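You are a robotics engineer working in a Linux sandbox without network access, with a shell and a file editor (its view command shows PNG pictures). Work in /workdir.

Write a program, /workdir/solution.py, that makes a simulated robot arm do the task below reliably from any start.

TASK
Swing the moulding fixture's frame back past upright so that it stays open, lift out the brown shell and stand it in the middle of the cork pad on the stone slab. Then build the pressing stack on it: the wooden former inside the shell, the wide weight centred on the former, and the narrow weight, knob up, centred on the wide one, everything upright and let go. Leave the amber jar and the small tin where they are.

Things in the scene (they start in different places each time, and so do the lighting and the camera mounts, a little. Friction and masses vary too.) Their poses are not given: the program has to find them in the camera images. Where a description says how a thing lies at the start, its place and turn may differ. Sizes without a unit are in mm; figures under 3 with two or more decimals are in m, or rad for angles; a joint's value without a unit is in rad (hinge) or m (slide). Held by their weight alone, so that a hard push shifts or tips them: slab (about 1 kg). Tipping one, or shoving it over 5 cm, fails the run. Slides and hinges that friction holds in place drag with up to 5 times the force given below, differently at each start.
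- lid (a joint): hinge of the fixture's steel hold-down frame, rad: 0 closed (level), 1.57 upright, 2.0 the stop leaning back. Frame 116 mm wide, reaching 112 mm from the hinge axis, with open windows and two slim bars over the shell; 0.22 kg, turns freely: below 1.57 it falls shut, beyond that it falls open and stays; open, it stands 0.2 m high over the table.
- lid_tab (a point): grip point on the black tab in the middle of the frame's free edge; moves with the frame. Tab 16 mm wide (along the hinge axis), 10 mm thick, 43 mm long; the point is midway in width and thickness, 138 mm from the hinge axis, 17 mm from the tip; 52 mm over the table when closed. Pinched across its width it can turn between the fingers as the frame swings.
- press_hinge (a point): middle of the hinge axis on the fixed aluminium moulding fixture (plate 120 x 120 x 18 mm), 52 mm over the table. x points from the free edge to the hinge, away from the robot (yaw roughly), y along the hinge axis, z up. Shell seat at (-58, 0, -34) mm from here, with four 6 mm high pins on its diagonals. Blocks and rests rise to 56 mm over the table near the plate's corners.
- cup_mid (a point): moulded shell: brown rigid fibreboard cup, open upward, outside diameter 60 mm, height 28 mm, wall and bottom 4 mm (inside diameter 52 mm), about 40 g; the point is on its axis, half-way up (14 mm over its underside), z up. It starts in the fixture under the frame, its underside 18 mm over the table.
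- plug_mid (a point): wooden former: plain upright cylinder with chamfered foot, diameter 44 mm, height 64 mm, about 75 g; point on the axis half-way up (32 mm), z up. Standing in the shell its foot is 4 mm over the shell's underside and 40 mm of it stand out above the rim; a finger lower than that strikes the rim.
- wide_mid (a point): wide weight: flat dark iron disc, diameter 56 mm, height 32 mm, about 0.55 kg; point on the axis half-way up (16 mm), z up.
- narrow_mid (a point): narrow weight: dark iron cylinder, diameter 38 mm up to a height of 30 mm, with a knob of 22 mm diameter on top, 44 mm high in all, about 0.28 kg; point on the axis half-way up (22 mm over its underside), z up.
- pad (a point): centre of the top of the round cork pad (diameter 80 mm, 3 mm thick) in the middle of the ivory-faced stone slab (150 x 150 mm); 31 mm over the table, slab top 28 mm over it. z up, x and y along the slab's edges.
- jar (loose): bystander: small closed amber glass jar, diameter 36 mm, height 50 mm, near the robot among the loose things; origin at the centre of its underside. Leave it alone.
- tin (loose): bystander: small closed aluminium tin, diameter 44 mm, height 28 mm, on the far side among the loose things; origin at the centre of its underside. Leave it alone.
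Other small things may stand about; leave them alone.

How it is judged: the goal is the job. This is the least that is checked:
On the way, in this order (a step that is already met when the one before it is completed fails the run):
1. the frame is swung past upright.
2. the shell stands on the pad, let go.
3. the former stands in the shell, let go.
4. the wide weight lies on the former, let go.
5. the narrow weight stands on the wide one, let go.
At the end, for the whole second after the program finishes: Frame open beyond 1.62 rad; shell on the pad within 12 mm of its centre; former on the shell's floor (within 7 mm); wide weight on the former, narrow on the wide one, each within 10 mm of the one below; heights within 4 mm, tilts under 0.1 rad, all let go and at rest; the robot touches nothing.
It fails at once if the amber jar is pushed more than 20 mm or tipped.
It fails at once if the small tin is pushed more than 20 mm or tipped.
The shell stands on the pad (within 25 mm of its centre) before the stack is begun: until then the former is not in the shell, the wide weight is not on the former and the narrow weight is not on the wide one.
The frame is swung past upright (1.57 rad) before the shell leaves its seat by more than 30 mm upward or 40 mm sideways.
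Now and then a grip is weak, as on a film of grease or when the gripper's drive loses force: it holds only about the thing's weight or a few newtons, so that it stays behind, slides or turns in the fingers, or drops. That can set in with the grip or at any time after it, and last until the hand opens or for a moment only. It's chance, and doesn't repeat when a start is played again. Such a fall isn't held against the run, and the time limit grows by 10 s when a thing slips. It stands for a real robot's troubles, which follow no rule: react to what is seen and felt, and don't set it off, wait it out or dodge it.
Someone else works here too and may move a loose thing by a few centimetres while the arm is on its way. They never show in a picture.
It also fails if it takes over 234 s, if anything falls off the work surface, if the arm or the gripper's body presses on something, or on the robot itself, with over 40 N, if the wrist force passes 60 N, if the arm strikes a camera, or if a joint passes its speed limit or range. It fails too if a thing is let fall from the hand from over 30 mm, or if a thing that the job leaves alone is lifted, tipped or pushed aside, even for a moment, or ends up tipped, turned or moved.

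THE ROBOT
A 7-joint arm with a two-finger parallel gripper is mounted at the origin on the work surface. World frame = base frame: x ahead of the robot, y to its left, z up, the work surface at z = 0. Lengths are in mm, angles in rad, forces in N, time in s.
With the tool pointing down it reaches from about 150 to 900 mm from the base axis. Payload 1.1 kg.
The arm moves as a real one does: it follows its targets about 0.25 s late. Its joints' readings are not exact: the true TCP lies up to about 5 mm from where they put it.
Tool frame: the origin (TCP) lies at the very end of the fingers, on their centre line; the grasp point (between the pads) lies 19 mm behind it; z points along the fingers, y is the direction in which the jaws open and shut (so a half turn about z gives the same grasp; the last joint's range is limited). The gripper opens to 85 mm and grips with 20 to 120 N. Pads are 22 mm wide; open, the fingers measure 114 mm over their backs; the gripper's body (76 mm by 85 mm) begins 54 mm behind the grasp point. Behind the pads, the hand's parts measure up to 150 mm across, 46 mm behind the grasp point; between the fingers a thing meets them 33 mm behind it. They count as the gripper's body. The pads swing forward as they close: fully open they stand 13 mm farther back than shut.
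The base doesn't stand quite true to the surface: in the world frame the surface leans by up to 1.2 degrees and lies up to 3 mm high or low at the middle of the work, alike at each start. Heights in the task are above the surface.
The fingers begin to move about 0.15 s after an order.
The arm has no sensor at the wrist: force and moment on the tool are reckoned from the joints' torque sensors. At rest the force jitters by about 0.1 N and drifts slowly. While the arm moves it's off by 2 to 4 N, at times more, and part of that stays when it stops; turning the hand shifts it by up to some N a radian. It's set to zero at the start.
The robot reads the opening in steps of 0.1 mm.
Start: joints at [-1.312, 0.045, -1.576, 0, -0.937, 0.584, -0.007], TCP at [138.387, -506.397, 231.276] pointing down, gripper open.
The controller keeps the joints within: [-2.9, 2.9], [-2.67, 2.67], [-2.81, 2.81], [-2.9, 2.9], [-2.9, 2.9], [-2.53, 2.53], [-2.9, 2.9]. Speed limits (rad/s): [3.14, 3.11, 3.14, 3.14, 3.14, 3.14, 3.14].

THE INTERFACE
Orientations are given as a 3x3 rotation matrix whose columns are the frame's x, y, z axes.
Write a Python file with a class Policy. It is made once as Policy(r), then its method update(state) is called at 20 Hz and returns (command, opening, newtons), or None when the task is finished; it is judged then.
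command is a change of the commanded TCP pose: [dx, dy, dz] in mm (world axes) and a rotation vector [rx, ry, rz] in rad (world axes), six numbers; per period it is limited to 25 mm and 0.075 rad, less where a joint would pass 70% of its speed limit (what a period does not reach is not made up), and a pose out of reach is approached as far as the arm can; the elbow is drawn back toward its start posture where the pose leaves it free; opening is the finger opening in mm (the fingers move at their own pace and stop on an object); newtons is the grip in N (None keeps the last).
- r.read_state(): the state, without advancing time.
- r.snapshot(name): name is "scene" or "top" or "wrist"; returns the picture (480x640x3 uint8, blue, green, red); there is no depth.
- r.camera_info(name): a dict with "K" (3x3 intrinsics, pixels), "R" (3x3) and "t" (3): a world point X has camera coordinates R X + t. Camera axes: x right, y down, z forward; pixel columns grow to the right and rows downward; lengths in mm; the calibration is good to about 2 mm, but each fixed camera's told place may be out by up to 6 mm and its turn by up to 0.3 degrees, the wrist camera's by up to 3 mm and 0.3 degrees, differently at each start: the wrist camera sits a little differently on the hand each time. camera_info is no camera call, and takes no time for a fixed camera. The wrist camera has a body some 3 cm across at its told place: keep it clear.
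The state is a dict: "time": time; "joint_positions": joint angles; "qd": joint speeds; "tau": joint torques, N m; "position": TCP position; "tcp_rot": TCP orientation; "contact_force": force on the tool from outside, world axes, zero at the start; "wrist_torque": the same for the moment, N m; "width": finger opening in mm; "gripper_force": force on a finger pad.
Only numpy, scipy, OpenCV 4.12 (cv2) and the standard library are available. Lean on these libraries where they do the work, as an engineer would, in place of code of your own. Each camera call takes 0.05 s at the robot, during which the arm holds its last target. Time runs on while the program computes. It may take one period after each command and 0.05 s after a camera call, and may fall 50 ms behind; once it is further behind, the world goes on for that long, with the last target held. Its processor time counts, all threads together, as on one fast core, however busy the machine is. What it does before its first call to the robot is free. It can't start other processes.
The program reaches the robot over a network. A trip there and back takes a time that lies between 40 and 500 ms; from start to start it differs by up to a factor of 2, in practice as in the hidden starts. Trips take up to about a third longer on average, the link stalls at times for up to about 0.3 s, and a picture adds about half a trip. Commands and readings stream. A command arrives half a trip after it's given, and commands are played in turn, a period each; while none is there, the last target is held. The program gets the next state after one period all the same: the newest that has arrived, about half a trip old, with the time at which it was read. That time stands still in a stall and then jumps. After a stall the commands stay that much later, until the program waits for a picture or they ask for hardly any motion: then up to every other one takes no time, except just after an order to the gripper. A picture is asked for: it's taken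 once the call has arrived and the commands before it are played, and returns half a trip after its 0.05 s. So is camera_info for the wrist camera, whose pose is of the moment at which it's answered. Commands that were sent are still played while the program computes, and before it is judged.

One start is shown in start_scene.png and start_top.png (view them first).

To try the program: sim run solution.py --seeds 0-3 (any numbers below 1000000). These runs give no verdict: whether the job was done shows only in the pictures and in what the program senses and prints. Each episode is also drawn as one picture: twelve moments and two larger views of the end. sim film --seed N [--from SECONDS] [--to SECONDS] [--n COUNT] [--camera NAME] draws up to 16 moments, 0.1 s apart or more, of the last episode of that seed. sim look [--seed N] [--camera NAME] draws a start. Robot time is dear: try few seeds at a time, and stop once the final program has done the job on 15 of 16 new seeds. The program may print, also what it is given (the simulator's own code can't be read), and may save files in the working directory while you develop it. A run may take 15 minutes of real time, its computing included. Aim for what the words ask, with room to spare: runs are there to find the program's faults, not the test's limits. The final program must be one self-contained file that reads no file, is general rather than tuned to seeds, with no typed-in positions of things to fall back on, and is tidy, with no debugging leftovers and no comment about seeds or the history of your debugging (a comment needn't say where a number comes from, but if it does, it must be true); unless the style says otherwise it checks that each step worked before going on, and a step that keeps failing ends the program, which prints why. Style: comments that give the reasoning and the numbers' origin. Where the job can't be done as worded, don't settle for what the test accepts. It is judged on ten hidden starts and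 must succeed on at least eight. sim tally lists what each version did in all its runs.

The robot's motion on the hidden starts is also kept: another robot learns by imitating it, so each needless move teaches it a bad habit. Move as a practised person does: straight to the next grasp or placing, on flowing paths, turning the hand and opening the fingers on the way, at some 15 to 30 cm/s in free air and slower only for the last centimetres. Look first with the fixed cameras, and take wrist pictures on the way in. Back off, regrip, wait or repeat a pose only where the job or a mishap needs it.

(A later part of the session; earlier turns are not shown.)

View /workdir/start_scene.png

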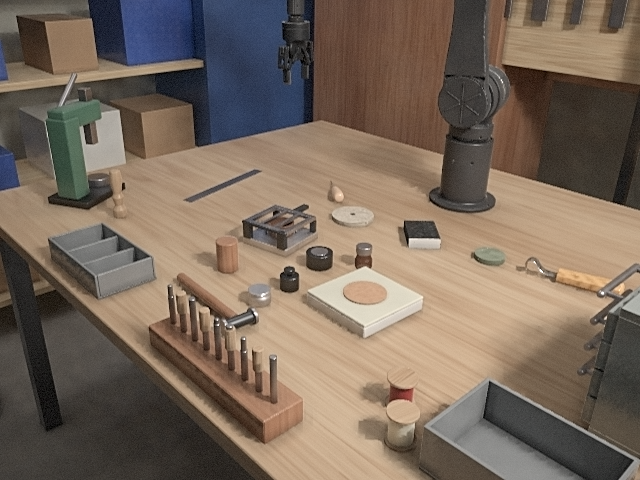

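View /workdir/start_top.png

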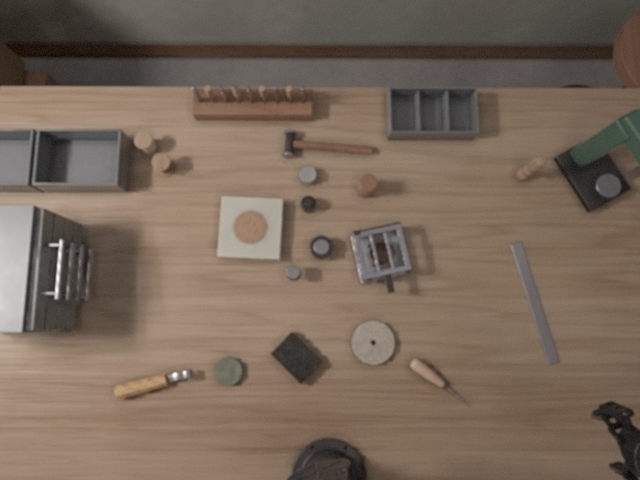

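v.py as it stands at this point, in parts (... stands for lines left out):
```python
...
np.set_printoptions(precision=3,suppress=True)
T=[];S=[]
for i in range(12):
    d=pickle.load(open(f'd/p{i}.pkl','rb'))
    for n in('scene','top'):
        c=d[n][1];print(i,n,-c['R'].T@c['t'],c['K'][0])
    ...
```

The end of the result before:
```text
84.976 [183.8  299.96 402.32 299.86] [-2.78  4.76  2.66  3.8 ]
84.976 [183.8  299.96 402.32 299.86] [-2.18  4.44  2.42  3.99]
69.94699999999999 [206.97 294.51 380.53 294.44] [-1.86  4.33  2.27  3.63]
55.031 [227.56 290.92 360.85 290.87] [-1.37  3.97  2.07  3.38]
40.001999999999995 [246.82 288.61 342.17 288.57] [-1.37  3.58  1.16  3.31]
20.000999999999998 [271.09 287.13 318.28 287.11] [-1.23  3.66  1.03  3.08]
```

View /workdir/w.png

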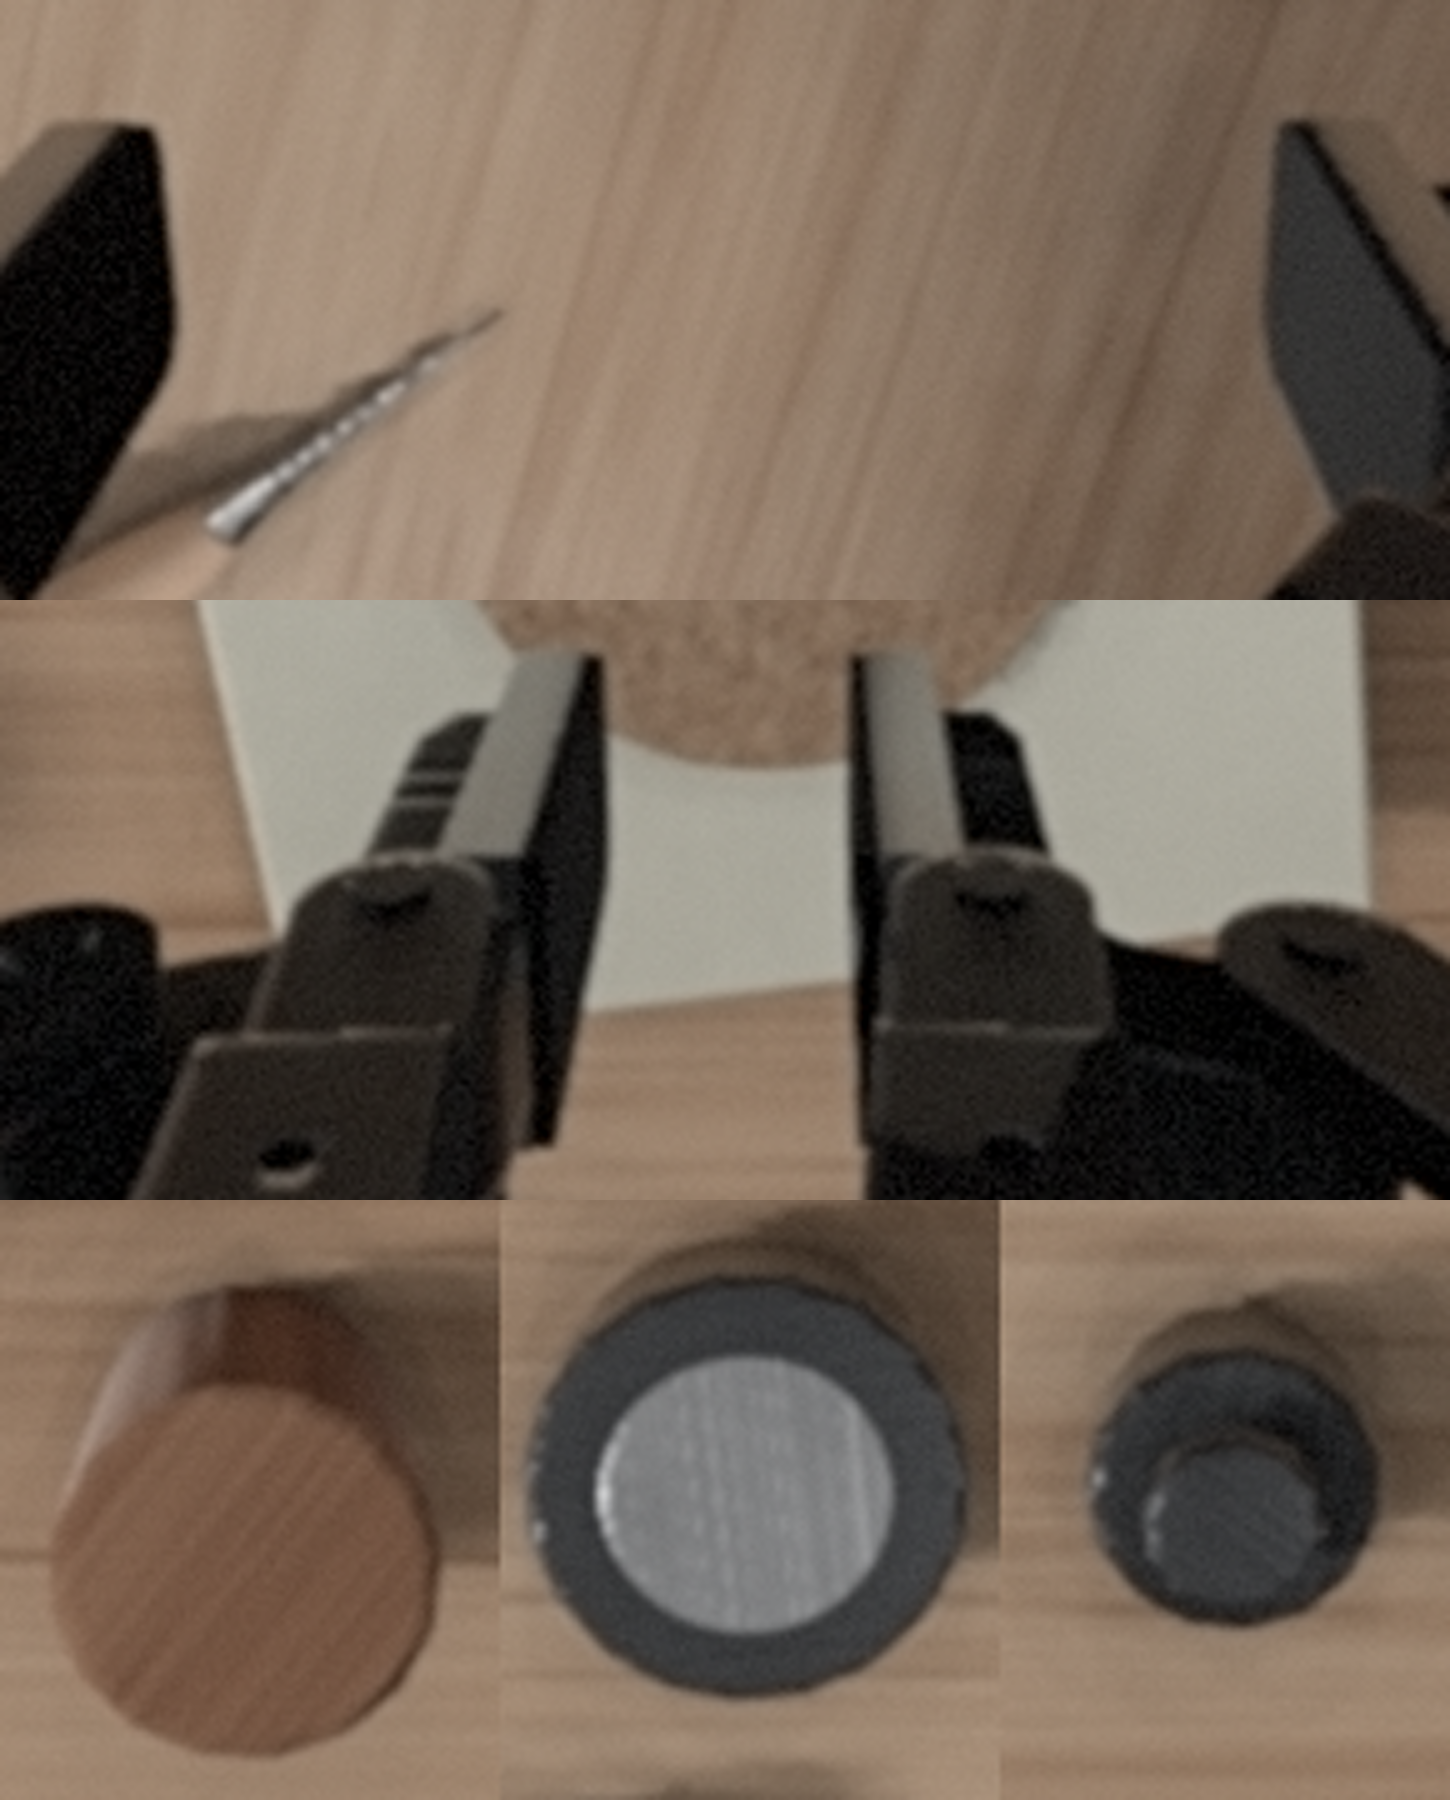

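```bash
cd /workdir; cat > solution.py <<'E'
"""Open the moulding fixture, stand its shell on the cork pad and build the pressing stack on it.

The fixed cameras give the layout to about a centimetre. Each grasp and each placing is then aimed
from one wrist picture, taken on the way in, by fitting the known outline of the thing to its edges.
Units are mm, rad, N and s. A round thing's pose is the centre of its underside and its axis.
"""
from collections import namedtuple

import cv2
import numpy as np
from scipy.ndimage import gaussian_filter1d
from scipy.optimize import least_squares
from scipy.spatial import cKDTree

DT = 0.05
UP = np.array([0.0, 0.0, 1.0])
Pose = namedtuple("Pose", "p R")

# drums: (radius, from height, to height); marks: further circles on the top face (radius, height);
# floor: height on which the next thing stands; hold: height at which the pads take it; grip in N.
Shape = namedtuple("Shape", "drums marks floor hold grip")
SHAPES = {
    "pad": Shape([(40, -3, 0)], [], 0, None, None),
    "shell": Shape([(30, 0, 28)], [(26, 28)], 4, 20, 25),
    "former": Shape([(22, 3, 64)], [], 64, 45, 25),
    "wide": Shape([(28, 0, 32)], [(18.7, 32)], 32, 19, 40),
    "narrow": Shape([(19, 0, 30), (11, 30, 44)], [], 44, 19, 30),
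}
STACK = ["pad", "shell", "former", "wide", "narrow"]

HINGE_HEIGHT, SLAB_TOP, PAD_TOP = 52, 28, 31
SEAT = np.array([-58.0, 0.0, -34.0])
TAB_RADIUS, TAB_WIDTH = 138, 16
FRAME_STOP = 2.0
FRAME_RELEASE = 1.9

# Wrist camera in the tool frame, as camera_info tells it.
FINGER_TIPS = np.array([[9.0, -42.5, -15.6], [9.0, 42.5, -15.6]])

BITE = 12          # how far the finger ends reach past the held point
FREE_SPEED = 270
ACCELERATION = 650
TURN_LEVER = 210   # mm of path counted per rad, which keeps turns under the 1.5 rad/s command limit


class Mishap(Exception):
    """A step went wrong in a way that another try may mend."""


class Failure(Exception):
    """The job cannot go on."""


# ---------------------------------------------------------------------------------- geometry

def turn(*vector):
    return cv2.Rodrigues(np.array(vector, float))[0]


def hand_rotation(yaw, tilt):
    """Hand pointing down with the camera towards `yaw`, tilted about the line of the jaws."""
    return turn(0, 0, yaw) @ np.diag([1.0, -1.0, -1.0]) @ turn(0, tilt, 0)


def heading(yaw):
    return np.array([np.cos(yaw), np.sin(yaw), 0.0])


def upright(p):
    return Pose(np.array(p, float), np.eye(3))


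def apply(pose, points):
    return np.asarray(points, float) @ pose.R.T + pose.p


def compose(a, b):
    return Pose(apply(a, b.p), a.R @ b.R)


def relative(a, b):
    return Pose(a.R.T @ (b.p - a.p), a.R.T @ b.R)


def lean(pose):
    return np.arccos(np.clip(pose.R[2, 2], -1, 1))


def radius(name):
    return SHAPES[name].drums[0][0]


def height(name):
    return SHAPES[name].drums[-1][2]


def circle(r, z, count):
    a = np.linspace(0, 2 * np.pi, count, endpoint=False)
    return np.column_stack([r * np.cos(a), r * np.sin(a), np.full(count, float(z))])


def lattice(xs, ys, zs):
    return np.stack(np.meshgrid(xs, ys, zs, indexing="ij"), -1).reshape(-1, 3).astype(float)


def span(a, b, step):
    return np.linspace(a, b, int(np.ceil(abs(b - a) / step)) + 1)


def bezier(*control, count=40):
    u = np.linspace(0, 1, count)[:, None, None]
    points = np.array(control, float)[None]
    while points.shape[1] > 1:
        points = (1 - u) * points[:, :-1] + u * points[:, 1:]
    return points[:, 0]


def finger_setback(opening):
    """The pads swing on an arc; this one stands 13 mm back at 85 mm, as the gripper's data say."""
    return 57.15 * (0.9947 - np.sqrt(1 - (opening / 114.3 - 0.102) ** 2))


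def hand_boxes(opening):
    """(x from, x to, y from, y to, front z) in the tool frame; each box runs on to the rear."""
    h, tip = opening / 2, -finger_setback(opening)
    side = [(-11, 11, h, h + 14.5, tip), (-20, 20, h, h + 22, tip - 36)]
    return np.array(side + [(a, b, -d, -c, z) for a, b, c, d, z in side] + [
        (-20, 20, -75, 75, -54),     # knuckles and palm
        (-43, 43, -43, 43, -73),     # body
        (40, 86, -12, 27, -123),     # camera
        (-55, 55, -55, 55, -170)])   # wrist


def clearance(points, positions, rotations, opening, load=None):
    """Gap from the hand, and the thing in it, to the nearest point, for each hand pose."""
    if not len(points):
        return np.full(len(positions), np.inf)
    local = ((points[None] - positions[:, None]) @ rotations).astype(np.float32)
    x, y, z = np.moveaxis(local, -1, 0).copy()
    gap = np.full(len(positions), np.inf)

    def nearest(*outside):
        depth = np.minimum(np.maximum.reduce(outside), 0)
        return (np.sqrt(sum(np.maximum(d, 0) ** 2 for d in outside)) + depth).min(1)

    for x0, x1, y0, y1, front in hand_boxes(opening).astype(np.float32):
        gap = np.minimum(gap, nearest(np.maximum(x0 - x, x - x1), np.maximum(y0 - y, y - y1), z - front))
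    if load:
        name, pose = load
        x, y, z = np.moveaxis((local - pose.p) @ pose.R, -1, 0)
        gap = np.minimum(gap, nearest(np.hypot(x, y) - radius(name), np.maximum(-z, z - height(name))))
    return gap


# ---------------------------------------------------------------------------------- outlines

def segment(a, b, step=3):
    a, b = np.array(a, float), np.array(b, float)
    length = np.linalg.norm(b - a)
    points = np.linspace(a, b, int(length / step) + 2)
    return np.hstack([points, np.tile((b - a) / length, (len(points), 1))])


def frame_outline():
    """Upper outer edges of the closed frame and its tab about the hinge; rows are point, tangent."""
    edges = [segment((-153, -6, 5), (-153, 6, 5), 1.5) - [2, 0, 0, 0, 0, 0]]
    for s in (-1, 1):
        edges += [segment((-108, 58 * s, 4), (-14, 58 * s, 4)),
                  segment((-112, 13 * s, 4), (-112, 54 * s, 4)),
                  segment((-152, 8 * s, 5), (-116, 8 * s, 5))]
    return np.vstack(edges)


def outline(name, pose, eye, sides=False):
    """Edges of a round thing that face the eye, in its own frame; rows are point, tangent.

    The iron mirrors the table at a glancing angle, so the sides are left out unless asked for.
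    """
    shape = SHAPES[name]
    eye = pose.R.T @ (eye - pose.p)
    out = circle(1, 0, 56)
    along = np.cross(UP, out)
    edges = []

    def add_circle(r, z, seen):
        edges.append(np.hstack([out * r + z * UP, along])[seen])

    for r, low, high in shape.drums:
        facing = out @ eye > r
        add_circle(r, high, facing | (eye[2] > high))
        if sides:
            if low < 10:
                add_circle(r, low, facing | (eye[2] < low))
            if np.hypot(*eye[:2]) > r:
                for s in (-1, 1):
                    e = r * heading(np.arctan2(eye[1], eye[0]) + s * np.arccos(r / np.hypot(*eye[:2])))
                    edges.append(segment(e + (low + 2) * UP, e + (high - 2) * UP))
    for r, z in shape.marks:
        add_circle(r, z, np.full(len(out), eye[2] > z + 40))
    return np.vstack(edges)


def hull_points(name):
    return np.vstack([circle(r, z, 20) for r, low, high in SHAPES[name].drums for z in (low, high)])


# ---------------------------------------------------------------------------------- pictures

def sample(image, uv):
    uv = np.asarray(uv, np.float32)
    return cv2.remap(image, uv[..., 0], uv[..., 1], cv2.INTER_LINEAR)


class View:
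    """A picture with the pose of its camera (columns of R are the camera's axes)."""

    def __init__(self, image, K, camera):
        self.image, self.K, self.camera, self.eye = image, K, camera, camera.p
        # Brightness and two colour differences; the latter count more, since shadows lack them.
        mix = np.array([[0.2, 0.5, 0.3], [0, -2.0, 2.0], [1.0, -0.5, -0.5]], np.float32)
        self.colour = cv2.GaussianBlur(cv2.transform(image.astype(np.float32), mix), (0, 0), 0.9)
        self.open = np.ones(image.shape[:2], np.uint8)
        self._direction = None

    def pixels(self, points):
        q = (points - self.eye) @ (self.camera.R @ self.K.T)
        return q[..., :2] / q[..., 2:]

    def hide(self, points):
        """Ignore whatever lies behind the convex hull of these points."""
        hull = cv2.convexHull(self.pixels(points).round().astype(np.int32))
        cv2.fillConvexPoly(self.open, hull, 0)
        cv2.polylines(self.open, [hull], True, 0, 7)

    def trace(self, edges, pose):
        """Pixels and unit normals of the edges, and which of them are in plain sight."""
        points = apply(pose, edges[:, :3])
        uv = self.pixels(points)
        t = self.pixels(points + 0.1 * edges[:, 3:] @ pose.R.T) - uv
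        normal = t[:, ::-1] * [1, -1] / (np.linalg.norm(t, axis=1, keepdims=True) + 1e-9)
        return uv, normal, sample(self.open, uv[None])[0] > 0

    def direction(self):
        """Edge direction as a doubled angle, of length near 1 on any clear edge, slightly spread."""
        if self._direction is None:
            gx, gy = (cv2.Sobel(self.colour, -1, *d, scale=1 / 8) for d in ((1, 0), (0, 1)))
            xx, yy, xy = (cv2.transform(g, np.ones((1, 3))) for g in (gx * gx, gy * gy, gx * gy))
            weight = 1 / (xx + yy + 16)
            self._direction = cv2.GaussianBlur(cv2.merge([(xx - yy) * weight, 2 * xy * weight]), (0, 0), 1.6)
        return self._direction

    def scan(self, edges, pose, shifts):
        """How well the picture's edges agree with the outline at each shift of the pose."""
        _, n, _ = self.trace(edges, pose)
        wanted = np.column_stack([n[:, 0] ** 2 - n[:, 1] ** 2, 2 * n[:, 0] * n[:, 1]]).astype(np.float32)
        project = self.camera.R @ self.K.T
        q = ((apply(pose, edges[:, :3]) - self.eye) @ project).astype(np.float32)[None] \
            + (shifts @ project).astype(np.float32)[:, None]
        uv = q[..., :2] / q[..., 2:]
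        seen = sample(self.open, uv)
        agreement = np.einsum("spc,pc->sp", sample(self.direction(), uv), wanted) * seen
        return agreement.sum(1) / np.maximum(seen.sum(1), 0.5 * len(edges))

    def fit(self, edges, pose, sigma, axes=np.eye(3), reaches=(5, 3, 2)):
        """Pull the outline onto the nearest edges. Returns the pose and the share of it confirmed.

        sigma is how far the pose may be trusted: three shifts and three turns along `axes`.
        """
        sigma, x, centre = np.array(sigma, float), np.zeros(6), edges[:, :3].mean(0)

        def moved(x):
            R = turn(*axes @ (x * sigma)[3:]) @ pose.R
            return Pose(apply(pose, centre) + axes @ (x * sigma)[:3] - R @ centre, R)

        for reach in reaches:
            uv, normal, seen = self.trace(edges, moved(x))
            if seen.sum() < 15:
                return pose, 0.0
            points, uv, normal = edges[seen, :3], uv[seen], normal[seen]
            offset, contrast = self.nearest_edge(uv, normal, reach)
            found, weight = uv + offset[:, None] * normal, contrast / (contrast + 8)

            def misses(x):
                return ((self.pixels(apply(moved(x), points)) - found) * normal).sum(1)

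            x = least_squares(lambda x: np.r_[weight * np.arcsinh(misses(x) / 0.5), x], x,
                              method="lm", max_nfev=60, xtol=1e-3, ftol=1e-3).x
        return moved(x), float(np.mean((abs(misses(x)) < 1.0) & (contrast > 5)))

    def nearest_edge(self, uv, normal, reach):
        """Offset along each normal to the strongest edge within reach, and its contrast."""
        s = np.arange(-reach - 1.5, reach + 1.6, 0.5)
        line = uv[:, None] + s[:, None] * normal[:, None]
        tangent = (normal[:, ::-1] * [1, -1])[:, None]
        profile = sum(sample(self.colour, line + k * tangent) for k in (-1.5, 0, 1.5)) / 3
        step, s = np.linalg.norm(profile[:, 4:] - profile[:, :-4], axis=2), s[2:-2]
        peak = (step[:, 1:-1] >= step[:, :-2]) & (step[:, 1:-1] >= step[:, 2:])
        k = 1 + np.argmax(step[:, 1:-1] * peak * np.exp(-0.5 * (s[1:-1] / reach) ** 2), axis=1)
        rows = np.arange(len(k))
        a, b, c = step[rows, k - 1], step[rows, k], step[rows, k + 1]
        fine = np.clip(0.25 * (c - a) / np.maximum(2 * b - a - c, 1e-6), -0.5, 0.5)
        return s[k] + fine, b * peak[rows, k - 1]


def fixed_view(image, info):
    R = np.array(info["R"]).T
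    return View(image, np.array(info["K"]), Pose(-R @ info["t"], R))


def true_mount(image, K, told):
    """Correct the wrist camera's place on the hand by where it sees the two open fingers' ends."""
    view = View(image, K, told)
    grey = view.colour[..., 0]
    gv, gu = np.gradient(grey)
    corners = []

    def crest(values):
        k = 1 + int(np.argmax(values[1:-1]))
        a, b, c = values[k - 1:k + 2]
        return k + 0.5 * (c - a) / max(2 * b - a - c, 1e-6)

    for (u, v), inward in zip(view.pixels(FINGER_TIPS).round().astype(int), (1, -1)):
        rows = np.arange(v + 11, v + 29)
        face = np.polyfit(rows, [u - 16 + crest(inward * gu[row, u - 16:u + 17]) for row in rows], 1)
        column = int(round(np.polyval(face, v + 2) - 4.5 * inward))
        end = v - 16 + crest(-gv[v - 16:v + 17, column - 1:column + 2].mean(1))
        corners.append((np.polyval(face, end), end))

    def misses(x):
        view.eye = told.p + x
        return (view.pixels(FINGER_TIPS) - corners).ravel()

    fit = least_squares(misses, np.zeros(3))
    print("DBG mount", fit.x.round(2), fit.fun.round(2), np.round(corners, 2).ravel())
    plausible = abs(fit.fun).max() < 2 and np.linalg.norm(fit.x) < 7
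    return Pose(told.p + fit.x, told.R) if plausible else told


class Plan:
    """The top picture laid flat at a height, 2 mm a cell, as log colour ratios to the bare table."""

    XY = np.stack(np.meshgrid(np.arange(250, 860, 2.0), np.arange(-500, 500, 2.0), indexing="ij"), -1)

    def __init__(self, view, z):
        self.view, self.z = view, z
        flat = sample(view.image, view.pixels(np.dstack([self.XY, np.full(self.XY.shape[:2], z)])))
        b, g, r = cv2.split(np.log(cv2.GaussianBlur(flat.astype(np.float32), (0, 0), 0.8) + 6))
        self.light, self.red, self.grey = (f - np.median(f[::4, ::4]) for f in ((b + g + r) / 3, r - g, b - r))

    @staticmethod
    def ring(inner, outer):
        n = outer // 2
        r = 2 * np.hypot(*np.mgrid[-n:n + 1, -n:n + 1])
        return ((r >= inner) & (r <= outer)).astype(np.uint8)

    def mean(self, f, *radii):
        kernel = self.ring(*radii)
        return cv2.filter2D(f, -1, kernel / kernel.sum())

    def likeness(self, name):
        """Score of each cell as the thing's centre, from the colours in rings around it."""
        light, mean, ring = self.light, self.mean, self.ring
        grey = np.clip(self.grey, 0, 0.25)
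        if name == "pad":        # cork amid bright ivory
            rim = mean(grey, 48, 70)
            return np.minimum(mean(np.minimum(light, 0.25), 48, 70), rim - mean(grey, 0, 34)) + rim
        if name == "fixture":    # grey metal round the dark shell
            return mean(grey, 36, 56) - mean(grey, 86, 96) + 0.1 * np.clip(-mean(light, 0, 14), 0, 1)
        if name == "former":     # redder than the table, and unlike a handle it ends all round
            red = cv2.GaussianBlur(np.clip(self.red, 0, 0.12), (0, 0), 1)
            return cv2.erode(red, ring(0, 12)) + mean(red, 0, 20) - mean(red, 30, 38) - cv2.dilate(red, ring(38, 40))
        if name == "wide":       # a dark ring round a bright centre
            return (2 * np.minimum(mean(light, 0, 14), mean(light, 33, 39))
                    - mean(light, 21, 26) - cv2.dilate(light, ring(22, 25)))
        return (mean(light, 24, 30) + cv2.erode(light, ring(26, 28))     # a small dark spot
                - mean(light, 0, 17) - cv2.dilate(light, ring(0, 14)))

    def peaks(self, name, allowed, count=1):
        score = np.where(allowed, self.likeness(name), -np.inf)
        found = []
        for _ in range(count):
            cell = np.unravel_index(np.argmax(score), score.shape)
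            found.append((score[cell], self.XY[cell]))
            score[self.distance(self.XY[cell]) < 40] = -np.inf
        return found

    def distance(self, xy):
        return np.hypot(self.XY[..., 0] - xy[0], self.XY[..., 1] - xy[1])

    def square_yaw(self, centre, half):
        """Turn, within 45 degrees, of a grey square: its corners show as a fourfold pattern."""
        around = np.vstack([circle(k * half, 0, 120)[:, :2] for k in (1.12, 1.2, 1.28)])
        cells = (centre + around - self.XY[0, 0]) / 2
        grey = sample(np.clip(self.grey, 0, 0.2), cells[None, :, ::-1])[0]
        return np.angle(-np.sum(grey * np.exp(4j * np.arctan2(around[:, 1], around[:, 0])))) / 4

    def occupied(self):
        mask = (self.grey > 0.14) | (self.red > 0.065) | (self.light < -0.8)
        return cv2.morphologyEx(mask.astype(np.uint8), cv2.MORPH_OPEN, np.ones((3, 3), np.uint8)) > 0


# ---------------------------------------------------------------------------------- the bench

class Bench:
    """What is known of the things on the table."""

    def __init__(self, top, scene):
        low, high = Plan(top, 32), Plan(top, 54)
        x, y = np.moveaxis(Plan.XY, -1, 0)
        free = (x > 320) & (np.hypot(x, y) < 830) & (abs(y) < 440)
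        unknown = high.occupied()
        self.things, self.levels, self.frame_open = {}, [], False

        pad = low.peaks("pad", free)[0][1]
        self.slab = Pose(np.r_[pad, 0], turn(0, 0, low.square_yaw(pad, 75)))
        self.things["pad"] = upright([*pad, PAD_TOP])
        seat = high.peaks("fixture", free & (low.distance(pad) > 120))[0][1]
        yaw = high.square_yaw(seat, 58)
        self.hinge = Pose(np.r_[seat, HINGE_HEIGHT] - SEAT[0] * heading(yaw), turn(0, 0, yaw))
        self.things["shell"] = upright(apply(self.hinge, SEAT))
        for centre, R, half in ((pad, self.slab.R, 75), (seat, self.hinge.R, 60)):
            beyond = abs((Plan.XY - centre) @ R[:2, :2]).max(-1) - half
            free &= beyond > 12
            unknown &= beyond > 16
        tab = high.distance(apply(self.hinge, [-TAB_RADIUS, 0, 0])) < 28
        free &= ~tab
        unknown &= ~tab

        for name in ("wide", "narrow", "former"):
            # Colour proposes a few places; the outline in both cameras chooses among them.
            options = []
            peaks = low.peaks(name, free, 3)
            for colour, xy in peaks:
                pose = upright([*xy, 0])
                shifts = lattice(span(-10, 10, 2), span(-10, 10, 2), [0])
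                above = top.scan(outline(name, pose, top.eye), pose, shifts)
                aside = scene.scan(outline(name, pose, scene.eye, sides=True), pose, 2 * shifts)
                options.append((colour / abs(peaks[0][0]) + 2 * above.max() + 2 * aside.max(), pose))
                print("DBG", name, xy, round(colour, 3), above.max().round(2), aside.max().round(2))
            self.things[name] = max(options, key=lambda option: option[0])[1]
            away = low.distance(self.things[name].p)
            free &= away > radius(name) + 15
            unknown &= away > radius(name) + 16

        # Whatever else stands about is taken to be as tall as the jar.
        xy = Plan.XY[::3, ::3][unknown[::3, ::3]]
        self.clutter = np.column_stack([xy, np.full(len(xy), 50.0)])

    def shift(self, offset):
        """Move the whole layout, to take out the top camera's error."""
        self.clutter = self.clutter + offset
        self.slab = Pose(self.slab.p + offset, self.slab.R)
        self.things = {name: Pose(pose.p + offset, pose.R) for name, pose in self.things.items()}

    def table(self, p):
        """Height of the table near p: a plane through the heights measured so far."""
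        rows = [[1 / 4, 0, 0], [0, 1 / 0.012, 0], [0, 0, 1 / 0.012]]
        rows += [[1, x - 520, y] for x, y, _ in self.levels]
        plane = np.linalg.lstsq(np.array(rows), [0, 0, 0] + [z for _, _, z in self.levels], rcond=None)[0]
        return plane[0] + plane[1] * (p[..., 0] - 520) + plane[2] * p[..., 1]

    def obstacles(self, skip=()):
        """Points on the upper surfaces of everything but the named things."""
        frame = np.vstack([lattice(span(-112, 0, 12), span(-58, 58, 12), [4]),
                           lattice(span(-155, -112, 8), [-8, 8], [5])])
        angle = FRAME_STOP if self.frame_open else 0
        fixture = [frame @ turn(0, angle, 0).T,
                   lattice([0], span(-60, 60, 10), [4]),
                   lattice([-118, -100, -14], [-60, -42, 42, 60], [4]),
                   lattice(span(-118, 2, 15), span(-60, 60, 15), [-34]),
                   lattice([-82, -34], [-24, 24], [-28])]
        points = [self.clutter, apply(self.hinge, np.vstack(fixture)),
                  apply(self.slab, lattice(span(-75, 75, 12), span(-75, 75, 12), [SLAB_TOP]))]
        for name in STACK[1:]:
            if name not in skip:
                points.append(apply(self.things[name], np.vstack([hull_points(name), circle(9, height(name), 6)])))
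        return np.vstack(points)


# ---------------------------------------------------------------------------------- the robot

class Policy:
    """The job is written as a generator that yields one command a period."""

    def __init__(self, robot):
        self.robot = robot
        self.state = robot.read_state()
        self.p = np.array(self.state["position"], float)
        R = np.array(self.state["tcp_rot"])
        self.yaw, self.tilt = np.arctan2(R[1, 0], R[0, 0]), 0.0
        self.opening, self.grip = 85.0, 20.0
        self.load = None    # name of the held thing and its pose in the tool frame
        self.steps = self.job()

    def update(self, state):
        self.state = state
        try:
            return next(self.steps), self.opening, self.grip
        except StopIteration:
            return None
        except Failure as reason:
            print(f"Stopped: {reason}")
            return None

    # ------------------------------------------------------------------------------ motion

    def tool(self):
        return Pose(np.array(self.state["position"]), np.array(self.state["tcp_rot"]))

    def force(self):
        return np.array(self.state["contact_force"])

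    def step(self, p, yaw, tilt):
        spin = hand_rotation(yaw, tilt) @ hand_rotation(self.yaw, self.tilt).T
        command = np.r_[p - self.p, cv2.Rodrigues(spin)[0].ravel()]
        self.p, self.yaw, self.tilt = np.array(p), yaw, tilt
        return command

    def pause(self, seconds):
        for _ in range(round(seconds / DT)):
            yield np.zeros(6)

    def settle(self, watch=None):
        """Wait until the readings show the arm at rest."""
        for tick in range(40):
            if tick >= 4 and abs(np.array(self.state["qd"])).max() < 0.01 and np.linalg.norm(self.tool().p - self.p) < 8:
                return
            if watch:
                watch()
            yield np.zeros(6)

    def attitudes(self, path, yaw, tilt, window):
        """Yaw and tilt along the path: the turn is spread over the window, a part of its length."""
        s = np.r_[0, np.cumsum(np.linalg.norm(np.diff(path, axis=0), axis=1) + 1e-6)]
        u = np.clip((s / s[-1] - window[0]) / (window[1] - window[0]), 0, 1)
        u = (u + u * u * (3 - 2 * u)) / 2
        return np.column_stack([self.yaw + u * (yaw - self.yaw), self.tilt + u * (tilt - self.tilt)])

    def follow(self, path, yaw=None, tilt=None, window=(0, 1), speed=FREE_SPEED, arrive=None, watch=None):
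        """Run along the path in one smooth stroke, at no more than `arrive` in the last 12 mm."""
        yaw, tilt = self.yaw if yaw is None else yaw, self.tilt if tilt is None else tilt
        poses = np.hstack([path, self.attitudes(path, yaw, tilt, window)])
        scale = np.array([1, 1, 1, TURN_LEVER, TURN_LEVER])
        s = np.r_[0, np.cumsum(np.linalg.norm(np.diff(poses, axis=0) * scale, axis=1) + 1e-6)]
        knots = span(0, max(s[-1], 1e-3), min(2.0, max(s[-1], 1e-3) / 8))
        ds = knots[1]
        even = np.column_stack([np.interp(knots, s, column) for column in poses.T])
        bend = np.linalg.norm(np.diff(even[:, :3], 2, axis=0), axis=1) / ds ** 2
        limit = np.minimum(speed, np.sqrt(1.5 * ACCELERATION / (gaussian_filter1d(np.r_[0, bend, 0], 3) + 1e-9)))
        if arrive:
            limit[knots > knots[-1] - 12] = np.minimum(limit[knots > knots[-1] - 12], arrive)
        limit[[0, -1]] = 0
        v = np.sqrt((limit[None] ** 2 + 2 * ACCELERATION * abs(knots[:, None] - knots[None])).min(1))
        times = np.r_[0, np.cumsum(2 * ds / (v[1:] + v[:-1]))]
        ticks = np.arange(-1, np.ceil(times[-1] / DT) + 2) * DT
        track = np.column_stack([np.interp(ticks, times, column) for column in even.T])
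        track = (track[:-2] + track[1:-1] + track[2:]) / 3    # takes the corners off the speed
        for pose in np.vstack([track[1:], poses[-1]]):
            if watch:
                watch()
            yield self.step(pose[:3], *pose[3:])

    def travel(self, goal, yaw, tilt, opening=None, watch=None):
        """Leave along the hand's axis and swing over to the goal on the lowest arc that is clear."""
        margin = 22
        start, back = self.p, -hand_rotation(self.yaw, self.tilt)[:, 2]
        if self.load:
            back = UP if abs(self.tilt) > 0.6 else back
        points = self.bench.obstacles(skip=self.load[:1] if self.load else ())
        corridor = cKDTree(np.linspace(start, goal, 12)[:, :2])
        points = points[corridor.query(points[:, :2])[0] < 170]
        window = (0.2, 0.95)
        arcs = [bezier(start, start + rise * back, start + 1.6 * rise * back + 0.15 * (goal - start) * [1, 1, 0],
                       goal + drop * UP + 0.2 * (start - goal) * [1, 1, 0], goal)
                for rise in (20, 45, 70, 100, 140, 190) for drop in (10, 60, 130, 220)]
        arcs.sort(key=lambda arc: np.linalg.norm(np.diff(arc, axis=0), axis=1).sum())
        best = None
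        for arc in arcs:
            probes = np.r_[0:len(arc):3]
            rotations = np.array([hand_rotation(*a) for a in self.attitudes(arc, yaw, tilt, window)[probes]])
            near = points[points[:, 2] > arc[:, 2].min() - 70]
            gap = clearance(near, arc[probes], rotations, self.opening, self.load)
            # Both ends may be tight: there the gap need only grow as the hand leaves its line.
            aside = np.linalg.norm(np.cross(arc[probes] - start, back), axis=1)
            need = np.minimum(np.minimum(margin, gap[0] - 3 + 0.25 * aside), gap[-1] - 3)
            spare = (gap - need).min()
            if best is None or spare > best[0]:
                best = spare, arc
            if spare >= 0:
                break
        print("DBG travel spare", round(best[0], 1), "apex", best[1][:, 2].max().round())

        def on_the_way():
            if opening and np.linalg.norm(self.p - start) > min(110, 0.6 * np.linalg.norm(goal - start)):
                self.opening = opening
            if watch:
                watch()

        yield from self.follow(best[1], yaw, tilt, window, watch=on_the_way)
        self.opening = opening or self.opening

    def descend(self, goal, yaw, tilt, axis, straight, arrive, watch):
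        """Curve onto the line through the goal and run the last `straight` mm along it."""
        gate = goal + straight * axis
        lead = max((self.p - gate) @ axis, 0)
        curve = bezier(self.p, gate + 0.7 * lead * axis, gate)
        path = np.vstack([curve, np.linspace(gate, goal, 12)[1:]])
        share = 1 - straight / (straight + np.linalg.norm(self.p - gate))
        yield from self.follow(path, yaw, tilt, (0, max(share, 0.1)), 160, arrive, watch)

    def guard(self, limit, what):
        """A watch that raises when the force on the hand has changed by more than the limit."""
        before = self.force()

        def watch():
            if np.linalg.norm(self.force() - before) > limit:
                raise Mishap(f"the hand met something {what}")
            self.check_load()
        return watch

    def check_load(self):
        if self.load and self.state["width"] < 2 * radius(self.load[0]) - 6:
            raise Mishap(f"the {self.load[0]} slipped out of the fingers")

    def close(self, width, grip, what):
        self.opening, self.grip = 0.0, grip
        widths = []
        for _ in range(50):
            yield np.zeros(6)
            widths.append(self.state["width"])
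            if widths[-1] < width - 5:
                break
            if len(widths) > 3 and widths[-1] < width + 4 and abs(widths[-1] - widths[-3]) < 0.3 \
                    and self.state["gripper_force"] > 1:
                print("DBG closed", widths[-1], self.state["gripper_force"], self.force().round(1))
                return
        raise Mishap(f"the fingers closed to {widths[-1]:.0f} mm, not on the {what}")

    def release(self, opening):
        self.opening, self.load = opening, None
        yield from self.pause(0.25)    # the fingers start 0.15 s late, and the arm no sooner

    def choose_attitude(self, options, position, opening, skip, favoured=None):
        """The (yaw, tilt) among the options with room to spare and the least turning."""
        goals = np.array([position(*option) for option in options])
        bearing = np.arctan2(goals[0, 1], goals[0, 0])
        yaws, tilts = np.array(options).T
        yaws = bearing + (yaws - bearing + np.pi) % (2 * np.pi) - np.pi
        points = self.bench.obstacles(skip)
        points = points[(np.linalg.norm(points[:, :2] - goals[0, :2], axis=1) < 130 + 0.6 * points[:, 2])
                        & (points[:, 2] > goals[:, 2].min() - 1)]
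        gap = clearance(points, goals, np.array([hand_rotation(*o) for o in options]), opening)
        cost = 0.5 * abs(yaws - self.yaw) + 4 * abs(tilts) + (np.maximum(16 - gap, 0) / 5) ** 2
        cost += 100 * (abs(yaws - bearing) > 2.5)    # the last joint ends at 2.9
        if favoured is not None:
            cost += 0.7 * (1 - np.cos(yaws - favoured))
        k = np.argmin(cost)
        print("DBG attitude", yaws[k].round(2), tilts[k].round(2), "gap", gap[k].round(1))
        return yaws[k], tilts[k], gap[k]

    # ------------------------------------------------------------------------------ looking

    def look(self):
        """Wrist picture. The arm trails its targets by 0.25 s, so it is given that long to arrive."""
        yield from self.pause(0.2)
        image = self.robot.snapshot("wrist")
        self.state = self.robot.read_state()
        tool = self.tool()
        view = View(image, self.K, compose(tool, self.mount))
        for x0, x1, y0, y1, front in hand_boxes(self.state["width"])[:4]:
            view.hide(apply(tool, lattice([x0, x1], [y0, y1], [front, -75])))
        view.hide(apply(tool, lattice([-30, 20], [-75, 75], [-73, -80])))
        print("DBG look", round(self.state["time"], 2), (tool.p - self.p).round(2))
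        return view

    def locate(self, view, name, reach, slack=3.0):
        """Find a thing standing within reach of where it is believed to be; None if it is not."""
        guess = self.bench.things[name]
        shifts = lattice(span(-reach, reach, 2), span(-reach, reach, 2), [0])
        score = view.scan(outline(name, guess, view.eye), guess, shifts)
        guess = Pose(guess.p + shifts[np.argmax(score * (1 - np.linalg.norm(shifts, axis=1) / 300))], guess.R)
        pose, share = view.fit(outline(name, guess, view.eye), guess, [3, 3, slack, 0.005, 0.005, 1e-4])
        print("DBG locate", name, pose.p.round(1), "moved", (pose.p - self.bench.things[name].p).round(1), round(share, 2), score.max().round(2))
        return pose if share > 0.55 else None

    def locate_frame(self, view, reach, swing):
        """Hinge pose that the closed frame would have, and the share of its outline that is seen."""
        edges, hinge = frame_outline(), self.bench.hinge
        shifts = lattice(span(-reach, reach, 2), span(-reach, reach, 2), [-4, 0, 4])
        options = []
        for angle in span(-swing, swing, 0.03):
            R = turn(0, 0, angle) @ hinge.R
            pose = Pose(apply(hinge, SEAT) - R @ SEAT, R)
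            score = view.scan(edges, pose, shifts)
            options.append((score.max(), Pose(pose.p + shifts[score.argmax()], R)))
        pose = max(options, key=lambda option: option[0])[1]
        pose, share = view.fit(edges, pose, [3, 3, 4, 0.003, 0.003, 0.03])
        print("DBG frame", pose.p.round(1), (pose.p - hinge.p).round(1), round(share, 2))
        return pose, share

    def locate_load(self, view):
        """Measure how the thing sits between the pads, which lets it slide and turn in one plane."""
        name, held = self.load
        tool = self.tool()
        pivot = apply(held, SHAPES[name].hold * UP)
        shifts = lattice(span(-8, 8, 1), [0], span(-4, 28, 2)) @ tool.R.T
        sigma = [2, 0.7, 2, 0.005, 0.03, 0.005]

        def fit(guess):
            return view.fit(outline(name, guess, view.eye), guess, sigma, tool.R)

        pose, share = fit(compose(tool, held))
        if share < 0.6:
            options = []
            for angle in span(-0.6, 0.6, 0.1):
                R = turn(0, angle, 0)
                guess = compose(tool, Pose(pivot + R @ (held.p - pivot), R @ held.R))
                score = view.scan(outline(name, guess, view.eye), guess, shifts)
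                options.append((score.max(), Pose(guess.p + shifts[score.argmax()], guess.R)))
            pose, share = max((pose, share), fit(max(options, key=lambda o: o[0])[1]), key=lambda r: r[1])
        new = relative(tool, pose)
        print("DBG load", name, (new.p - held.p).round(1), (new.R[:, 2] - held.R[:, 2]).round(3), round(share, 2))
        if share > 0.45:
            self.load = name, new
        view.hide(apply(compose(tool, self.load[1]), hull_points(name)))

    # ------------------------------------------------------------------------------ the steps

    def survey(self):
        robot = self.robot
        top, scene = (fixed_view(robot.snapshot(name), robot.camera_info(name)) for name in ("top", "scene"))
        told = fixed_view(robot.snapshot("wrist"), robot.camera_info("wrist"))
        self.state = robot.read_state()
        self.K = told.K
        self.mount = true_mount(told.image, told.K, relative(self.tool(), told.camera))
        self.bench = Bench(top, scene)

    def swing_frame(self, first):
        """Pinch the tab from above and lead it along its arc; it turns between the pads."""
        bench = self.bench

        def tab(angle):
            return apply(bench.hinge, [-TAB_RADIUS * np.cos(angle), 0, TAB_RADIUS * np.sin(angle)]) - BITE * UP

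        def facing():
            return np.arctan2(bench.hinge.R[1, 0], bench.hinge.R[0, 0])

        yield from self.travel(tab(0) + 65 * UP, facing(), 0, opening=40)
        view = yield from self.look()
        hinge, share = self.locate_frame(view, 18, 0.12)
        if share < 0.55:
            raise Mishap("the closed frame was not recognised")
        if first:
            bench.shift((apply(hinge, SEAT) - apply(bench.hinge, SEAT)) * [1, 1, 0])
        bench.hinge = hinge
        bench.things["shell"] = upright(apply(hinge, SEAT))
        bench.levels.append(hinge.p - HINGE_HEIGHT * UP)
        yield from self.descend(tab(0), facing(), 0, UP, 28, 70, self.guard(20, "at the tab"))
        yield from self.close(TAB_WIDTH, 20, "tab")
        strain = self.guard(40, "while swinging the frame")

        def watch():
            strain()
            if self.state["width"] < TAB_WIDTH - 6:
                raise Mishap("the tab slipped out of the fingers")

        yield from self.follow(np.array([tab(a) for a in span(0, FRAME_RELEASE, 0.01)]), speed=170, watch=watch)
        yield from self.pause(0.1)
        yield from self.release(45)
        bench.frame_open = True

    def grasp_position(self, name, yaw, tilt):
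        # A tilted hand dips a corner of its pads, so it takes hold a little higher.
        point = apply(self.bench.things[name], (SHAPES[name].hold + 8 * abs(np.sin(tilt))) * UP)
        return point + (BITE + finger_setback(2 * radius(name))) * hand_rotation(yaw, tilt)[:, 2]

    def plan_grasp(self, name, opening):
        options = [(yaw, tilt) for tilt in (0, -0.2, 0.2, -0.4, 0.4, -0.6) for yaw in span(-3.1, 3.0, 0.2)]
        options.append((self.yaw, self.tilt))
        way = self.bench.things["pad"].p - self.bench.things[name].p
        favoured = None if name == "shell" else np.arctan2(way[1], way[0])
        return self.choose_attitude(options, lambda *a: self.grasp_position(name, *a), opening, [name], favoured)

    def pick(self, name):
        bench = self.bench
        opening = min(2 * radius(name) + 22, 80)
        yaw, tilt, _ = self.plan_grasp(name, opening)
        back = -hand_rotation(yaw, tilt)[:, 2]
        depth = height(name) - SHAPES[name].hold + BITE
        if name != "shell":
            bench.things[name].p[2] = bench.table(bench.things[name].p)
        yield from self.travel(self.grasp_position(name, yaw, tilt) + max(depth + 50, 85) * back, yaw, tilt, opening)
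        view = yield from self.look()
        pose = self.locate(view, name, 50)
        if pose is None:
            raise Mishap(f"the {name} is not where it was")
        moved = np.linalg.norm((pose.p - bench.things[name].p)[:2])
        bench.things[name] = pose
        if moved > 8:
            yaw, tilt, _ = self.plan_grasp(name, opening)
            back = -hand_rotation(yaw, tilt)[:, 2]
        if name != "shell":
            bench.levels.append(pose.p)
        yield from self.descend(self.grasp_position(name, yaw, tilt), yaw, tilt, back, depth + 12, 70,
                                self.guard(20, f"at the {name}"))
        yield from self.close(2 * radius(name), SHAPES[name].grip, name)
        held = relative(self.tool(), pose)
        self.load = name, Pose(held.p * [1, 0, 1], held.R)    # the jaws centre it between them

    def carrying_pose(self, underside, yaw):
        """Hand position and tilt that hold the load upright with its underside at the given point."""
        held = self.load[1]
        tilt = np.arctan2(held.R[0, 2], -held.R[2, 2])
        return underside - hand_rotation(yaw, tilt) @ held.p, tilt

    def set_down(self, underside, yaw, straight):
        """Lower the load until it is felt to stand, and let go."""
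        name = self.load[0]
        goal, tilt = self.carrying_pose(underside, yaw)
        free = self.force()[2]
        watch = self.guard(25, f"under the {name}")
        yield from self.descend(goal - 0.5 * UP, yaw, tilt, UP, straight, 35, watch)
        yield from self.settle(self.check_load)
        print("DBG touch", name, round(self.force()[2] - free, 1), (self.tool().p - goal).round(2))
        while self.force()[2] - free < 3.5:
            self.check_load()
            if self.p[2] < goal[2] - 7:
                raise Mishap(f"nothing was felt under the {name}")
            yield self.step(self.p - 3 * DT * UP, yaw, tilt)
        print("DBG touched", name, round(self.force()[2] - free, 1), (self.tool().p - goal).round(2))
        self.bench.things[name] = upright(compose(self.tool(), self.load[1]).p)
        yield from self.release(min(2 * radius(name) + 20, 80))

    def place(self, name, base):
        bench = self.bench
        sunk = height(base) - SHAPES[base].floor
        if base == "pad":
            bench.things["pad"].p[2] = PAD_TOP + bench.table(bench.things["pad"].p)

        def spot():
            return bench.things[base].p + SHAPES[base].floor * UP

        way = spot() - self.p
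        tilt = self.carrying_pose(spot(), 0)[1]
        options = [(yaw, tilt) for yaw in np.r_[self.yaw, span(-3.1, 3.0, 0.2)]]
        yaw, _, _ = self.choose_attitude(options, lambda yaw, _: self.carrying_pose(spot(), yaw)[0],
                                         2 * radius(name) + 20, [name, base], np.arctan2(way[1], way[0]))
        # Stopping a little short, with the camera leading, shows the base past the load.
        hover = self.carrying_pose(spot() + (sunk + 38) * UP - 28 * heading(yaw), yaw)[0]
        yield from self.travel(hover, yaw, tilt, watch=self.check_load)
        view = yield from self.look()
        self.check_load()
        self.locate_load(view)
        pose = self.locate(view, base, 24, slack=4 if base == "pad" else 1.5)
        if pose is None:
            raise Mishap(f"the {base} is not where it was")
        bench.things[base] = pose
        if base == "pad":
            bench.levels.append(pose.p - PAD_TOP * UP)
        yield from self.set_down(spot(), yaw, sunk + 10)

    def job(self):
        self.survey()
        try:
            yield from self.swing_frame(True)
            for base, name in zip(STACK, STACK[1:]):
                yield from self.pick(name)
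                yield from self.place(name, base)
            yield from self.follow(np.linspace(self.p, self.p - 85 * hand_rotation(self.yaw, self.tilt)[:, 2], 10))
            view = yield from self.look()
            self.locate(view, "narrow", 10)
        except Mishap as reason:
            print("Mishap", reason)
            yield from self.pause(1)
            yield from self.look()
E
cat > dev.py <<'E'
# development wrapper: the solution plus recording
import sys, os, pickle, time, glob
import numpy as np
src=open('/workdir/solution.py').read()
S=type(sys)('S'); exec(compile(src,'solution.py','exec'),S.__dict__)
np.set_printoptions(suppress=True,linewidth=200)
REC=dict(pics=[],log=[],fits=[],raw=[])
_fit=S.View.fit
def fit(v,edges,pose,*a,**k):
    r=_fit(v,edges,pose,*a,**k); uv,n,seen=v.trace(edges,r[0]); REC['fits'].append((len(REC['raw'])-1,uv[seen],r[1])); return r
S.View.fit=fit
class Rob:
    def __init__(s,r): s.r=r
    def read_state(s): return s.r.read_state()
    def camera_info(s,n): c=s.r.camera_info(n); REC.setdefault('info',{})[n]=c; return c
    def snapshot(s,n): im=s.r.snapshot(n); REC['raw'].append((n,im)); return im
class Policy(S.Policy):
    def __init__(s,r): super().__init__(Rob(r))
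    def look(s,*a,**k):
        v=yield from super().look(*a,**k)
        REC['pics'].append(dict(k=len(REC['raw'])-1,K=v.K,cam=tuple(v.camera),tool=tuple(s.tool()),open=v.open,w=s.state['width'],load=s.load and (s.load[0],tuple(s.load[1])),things={n:(q.p.copy(),q.R) for n,q in s.bench.things.items()},hinge=tuple(s.bench.hinge)))
        return v
    def update(s,st):
        t=time.process_time()
        try: out=super().update(st)
        except Exception:
            import traceback; print(traceback.format_exc()); out=None
        REC['log'].append((st,s.p.copy(),s.yaw,s.tilt,s.opening,s.load and s.load[0],time.process_time()-t))
        if out is None:
            i=len(glob.glob('/workdir/d/r*.pkl')); pickle.dump(REC,open(f'/workdir/d/r{i}.pkl','wb')); print('rec',i,'cpu>0.1:',[round(l[-1],2) for l in REC['log'] if l[-1]>.1])
        return out
E
cat > show.py <<'E'
import pickle,sys,cv2,numpy as np
R=pickle.load(open(f'd/r{sys.argv[1]}.pkl','rb')); I=[]
ks=[p['k'] for p in R['pics']]
if len(sys.argv)>2: ks=[ks[int(a)] for a in sys.argv[2:]]
for k in ks:
    full=len(sys.argv)>2
    im=cv2.resize(R['raw'][k][1],None,fx=1.5,fy=1.5,interpolation=cv2.INTER_CUBIC)
    for j,uv,sh in R['fits']:
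        if j==k:
            for u in uv: cv2.circle(im,tuple(((u+.5)*1.5-.5).round().astype(int).tolist()),1,(0,255,0) if sh>.55 else (0,0,255),-1)
    I.append(im if full else im[100:660,220:700])
n=2 if len(sys.argv)>2 else 4
while len(I)%n: I.append(0*I[0])
cv2.imwrite('w.png',np.vstack([np.hstack(I[i:i+n]) for i in range(0,len(I),n)]))
E
cat > t4.py <<'E'
from solution import *
import pickle,glob,time
for i in range(12):
    d=pickle.load(open(f'd/p{i}.pkl','rb')); t=time.process_time()
    b=Bench(fixed_view(*d['top']),fixed_view(*d['scene'])); print(i,time.process_time()-t,np.arctan2(b.hinge.R[1,0],b.hinge.R[0,0]),len(b.clutter))
E
python3 t4.py | paste - - - - - - - - - - | sed 's/DBG//g'
```

```text
 wide [716.  66.] 0.887 0.76 0.62	 wide [360. 354.] 0.077 0.16 0.26	 wide [512. -40.] 0.063 0.12 0.09	 narrow [624. -18.] 1.014 0.64 0.31	 narrow [488.  54.] 0.304 0.36 0.12	 narrow [710. 414.] 0.236 0.26 0.15	 former [432.  62.] 0.14 0.43 0.38	 former [706. 420.] 0.052 0.36 0.15	 former [728.  16.] 0.031 0.2 0.09	0 0.2822249910000001 0.13741198377247768 1300
 wide [554.  32.] 0.476 0.72 0.47	 wide [484. 234.] 0.032 0.1 0.09	 wide [ 664. -418.] 0.03 0.08 0.04	 narrow [690.  40.] 0.709 0.46 0.26	 narrow [570. 124.] 0.369 0.25 0.2	 narrow [598.  56.] 0.249 0.21 0.31	 former [590. 132.] 0.152 0.46 0.51	 former [ 658. -430.] 0.021 0.13 0.1	 former [ 460. -282.] 0.013 0.08 0.06	1 0.23110288199999984 0.46095647122962463 1224
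 wide [656.  16.] 0.735 0.73 0.58	 wide [742.  92.] 0.086 0.32 0.22	 wide [ 344. -164.] 0.042 0.08 0.09	 narrow [474.  38.] 0.738 0.6 0.21	 narrow [410.  24.] 0.256 0.31 0.13	 narrow [782. 168.] 0.219 0.28 0.16	 former [622. -86.] 0.088 0.36 0.42	 former [742.  84.] 0.044 0.31 0.22	 former [794. 162.] 0.028 0.15 0.18	2 0.2415656989999999 -0.11691374363047424 1378
 wide [718. -10.] 0.808 0.71 0.64	 wide [522. 356.] 0.043 0.13 0.08	 wide [658.  90.] 0.038 0.52 0.28	 narrow [582. -12.] 1.097 0.63 0.35	 narrow [470.  -6.] 0.37 0.36 0.13	 narrow [726. 372.] 0.336 0.29 0.18	 former [724. 378.] 0.067 0.2 0.21	 former [ 512. -102.] 0.063 0.3 0.41	 former [782.  52.] 0.038 0.27 0.3	3 0.22661391299999978 -0.25913180468513897 1172
 wide [462. -64.] 0.93 0.75 0.53	 wide [346. 340.] 0.078 0.19 0.25	 wide [ 554. -140.] 0.043 0.09 0.23	 narrow [ 622. -114.] 1.231 0.59 0.28	 narrow [440.  56.] 0.258 0.29 0.11	 narrow [614.  24.] 0.206 0.24 0.06	 former [656. 132.] 0.121 0.39 0.49	 former [798.  52.] 0.028 0.3 0.15	 former [ 444. -320.] 0.026 0.14 0.12	4 0.24326941700000004 -0.08236752403297862 1029
 wide [522. -48.] 0.736 0.69 0.57	 wide [ 518. -354.] 0.166 0.16 0.23	 wide [430. 390.] 0.118 0.09 0.12	 narrow [520. 164.] 0.971 0.55 0.4	 narrow [694. 422.] 0.428 0.28 0.2	 narrow [640.  46.] 0.376 0.3 0.2	 former [ 702. -128.] 0.154 0.38 0.5	 former [698. 424.] 0.045 0.38 0.24	 former [776.  66.] 0.04 0.18 0.09	5 0.23530837900000012 0.24549201649591776 1372
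 wide [424. -56.] 0.626 0.73 0.52	 wide [ 512. -144.] 0.048 0.11 0.1	 wide [ 442. -290.] 0.036 0.06 0.07	 narrow [694.  14.] 0.828 0.53 0.32	 narrow [446.  -2.] 0.161 0.19 0.13	 narrow [700.  64.] 0.107 0.15 0.1	 former [616. -36.] 0.086 0.28 0.48	 former [758.  30.] 0.022 0.15 0.26	 former [592. 214.] 0.012 0.08 0.09	6 0.26736852599999983 -0.09572524089041257 992
 wide [510.   6.] 0.898 0.74 0.55	 wide [ 672. -204.] 0.059 0.09 0.07	 wide [ 598. -124.] 0.04 0.08 0.13	 narrow [520. -96.] 1.143 0.62 0.29	 narrow [642.  26.] 0.22 0.23 0.12	 narrow [714. 404.] 0.172 0.23 0.2	 former [ 412. -128.] 0.115 0.38 0.4	 former [712. 408.] 0.056 0.22 0.13	 former [758.   6.] 0.027 0.26 0.14	7 0.22475659199999987 0.20273932064912184 1084
 wide [ 646. -160.] 0.888 0.76 0.53	 wide [788.  42.] 0.123 0.26 0.2	 wide [ 684. -432.] 0.05 0.12 0.04	 narrow [582.  90.] 0.925 0.59 0.35	 narrow [492.  32.] 0.304 0.31 0.16	 narrow [426.  20.] 0.255 0.16 0.1	 former [430.  50.] 0.061 0.37 0.32	 former [ 676. -438.] 0.031 0.11 0.06	 former [782.  34.] 0.023 0.27 0.22	8 0.23927997700000025 -0.11882745259882728 1288
 wide [498. 104.] 0.852 0.78 0.62	 wide [528. 246.] 0.093 0.11 0.06	 wide [510. 322.] 0.072 0.05 0.13	 narrow [ 536. -110.] 0.94 0.6 0.36	 narrow [396.  60.] 0.385 0.36 0.17	 narrow [648.  70.] 0.262 0.29 0.15	 former [488.  -8.] 0.084 0.31 0.44	 former [ 588. -398.] 0.016 0.07 0.02	 former [648.  62.] 0.014 0.31 0.08	9 0.2278320810000003 -0.17285143177315074 1187
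 wide [702. -34.] 0.891 0.77 0.64	 wide [408.  66.] 0.1 0.48 0.23	 wide [690. 100.] 0.087 0.55 0.32	 narrow [ 488. -180.] 1.047 0.63 0.32	 narrow [684. 380.] 0.611 0.36 0.19	 narrow [678.  74.] 0.3 0.28 0.24	 former [428. 146.] 0.14 0.57 0.49	 former [684. 386.] 0.087 0.3 0.2	 former [394.  12.] 0.019 0.34 0.08	10 0.23822871 -0.04678602100456543 1309
 wide [704.  12.] 0.746 0.72 0.6	 wide [ 534. -318.] 0.053 0.1 0.12	 wide [656.  94.] 0.045 0.54 0.26	 narrow [ 438. -140.] 0.551 0.54 0.28	 narrow [656.  68.] 0.236 0.23 0.09	 narrow [698. 412.] 0.118 0.2 0.17	 former [458. -18.] 0.104 0.28 0.32	 former [780.  66.] 0.019 0.29 0.07	 former [698. 416.] 0.018 0.3 0.15	11 0.22026875599999984 -0.503245292367512 1048
```

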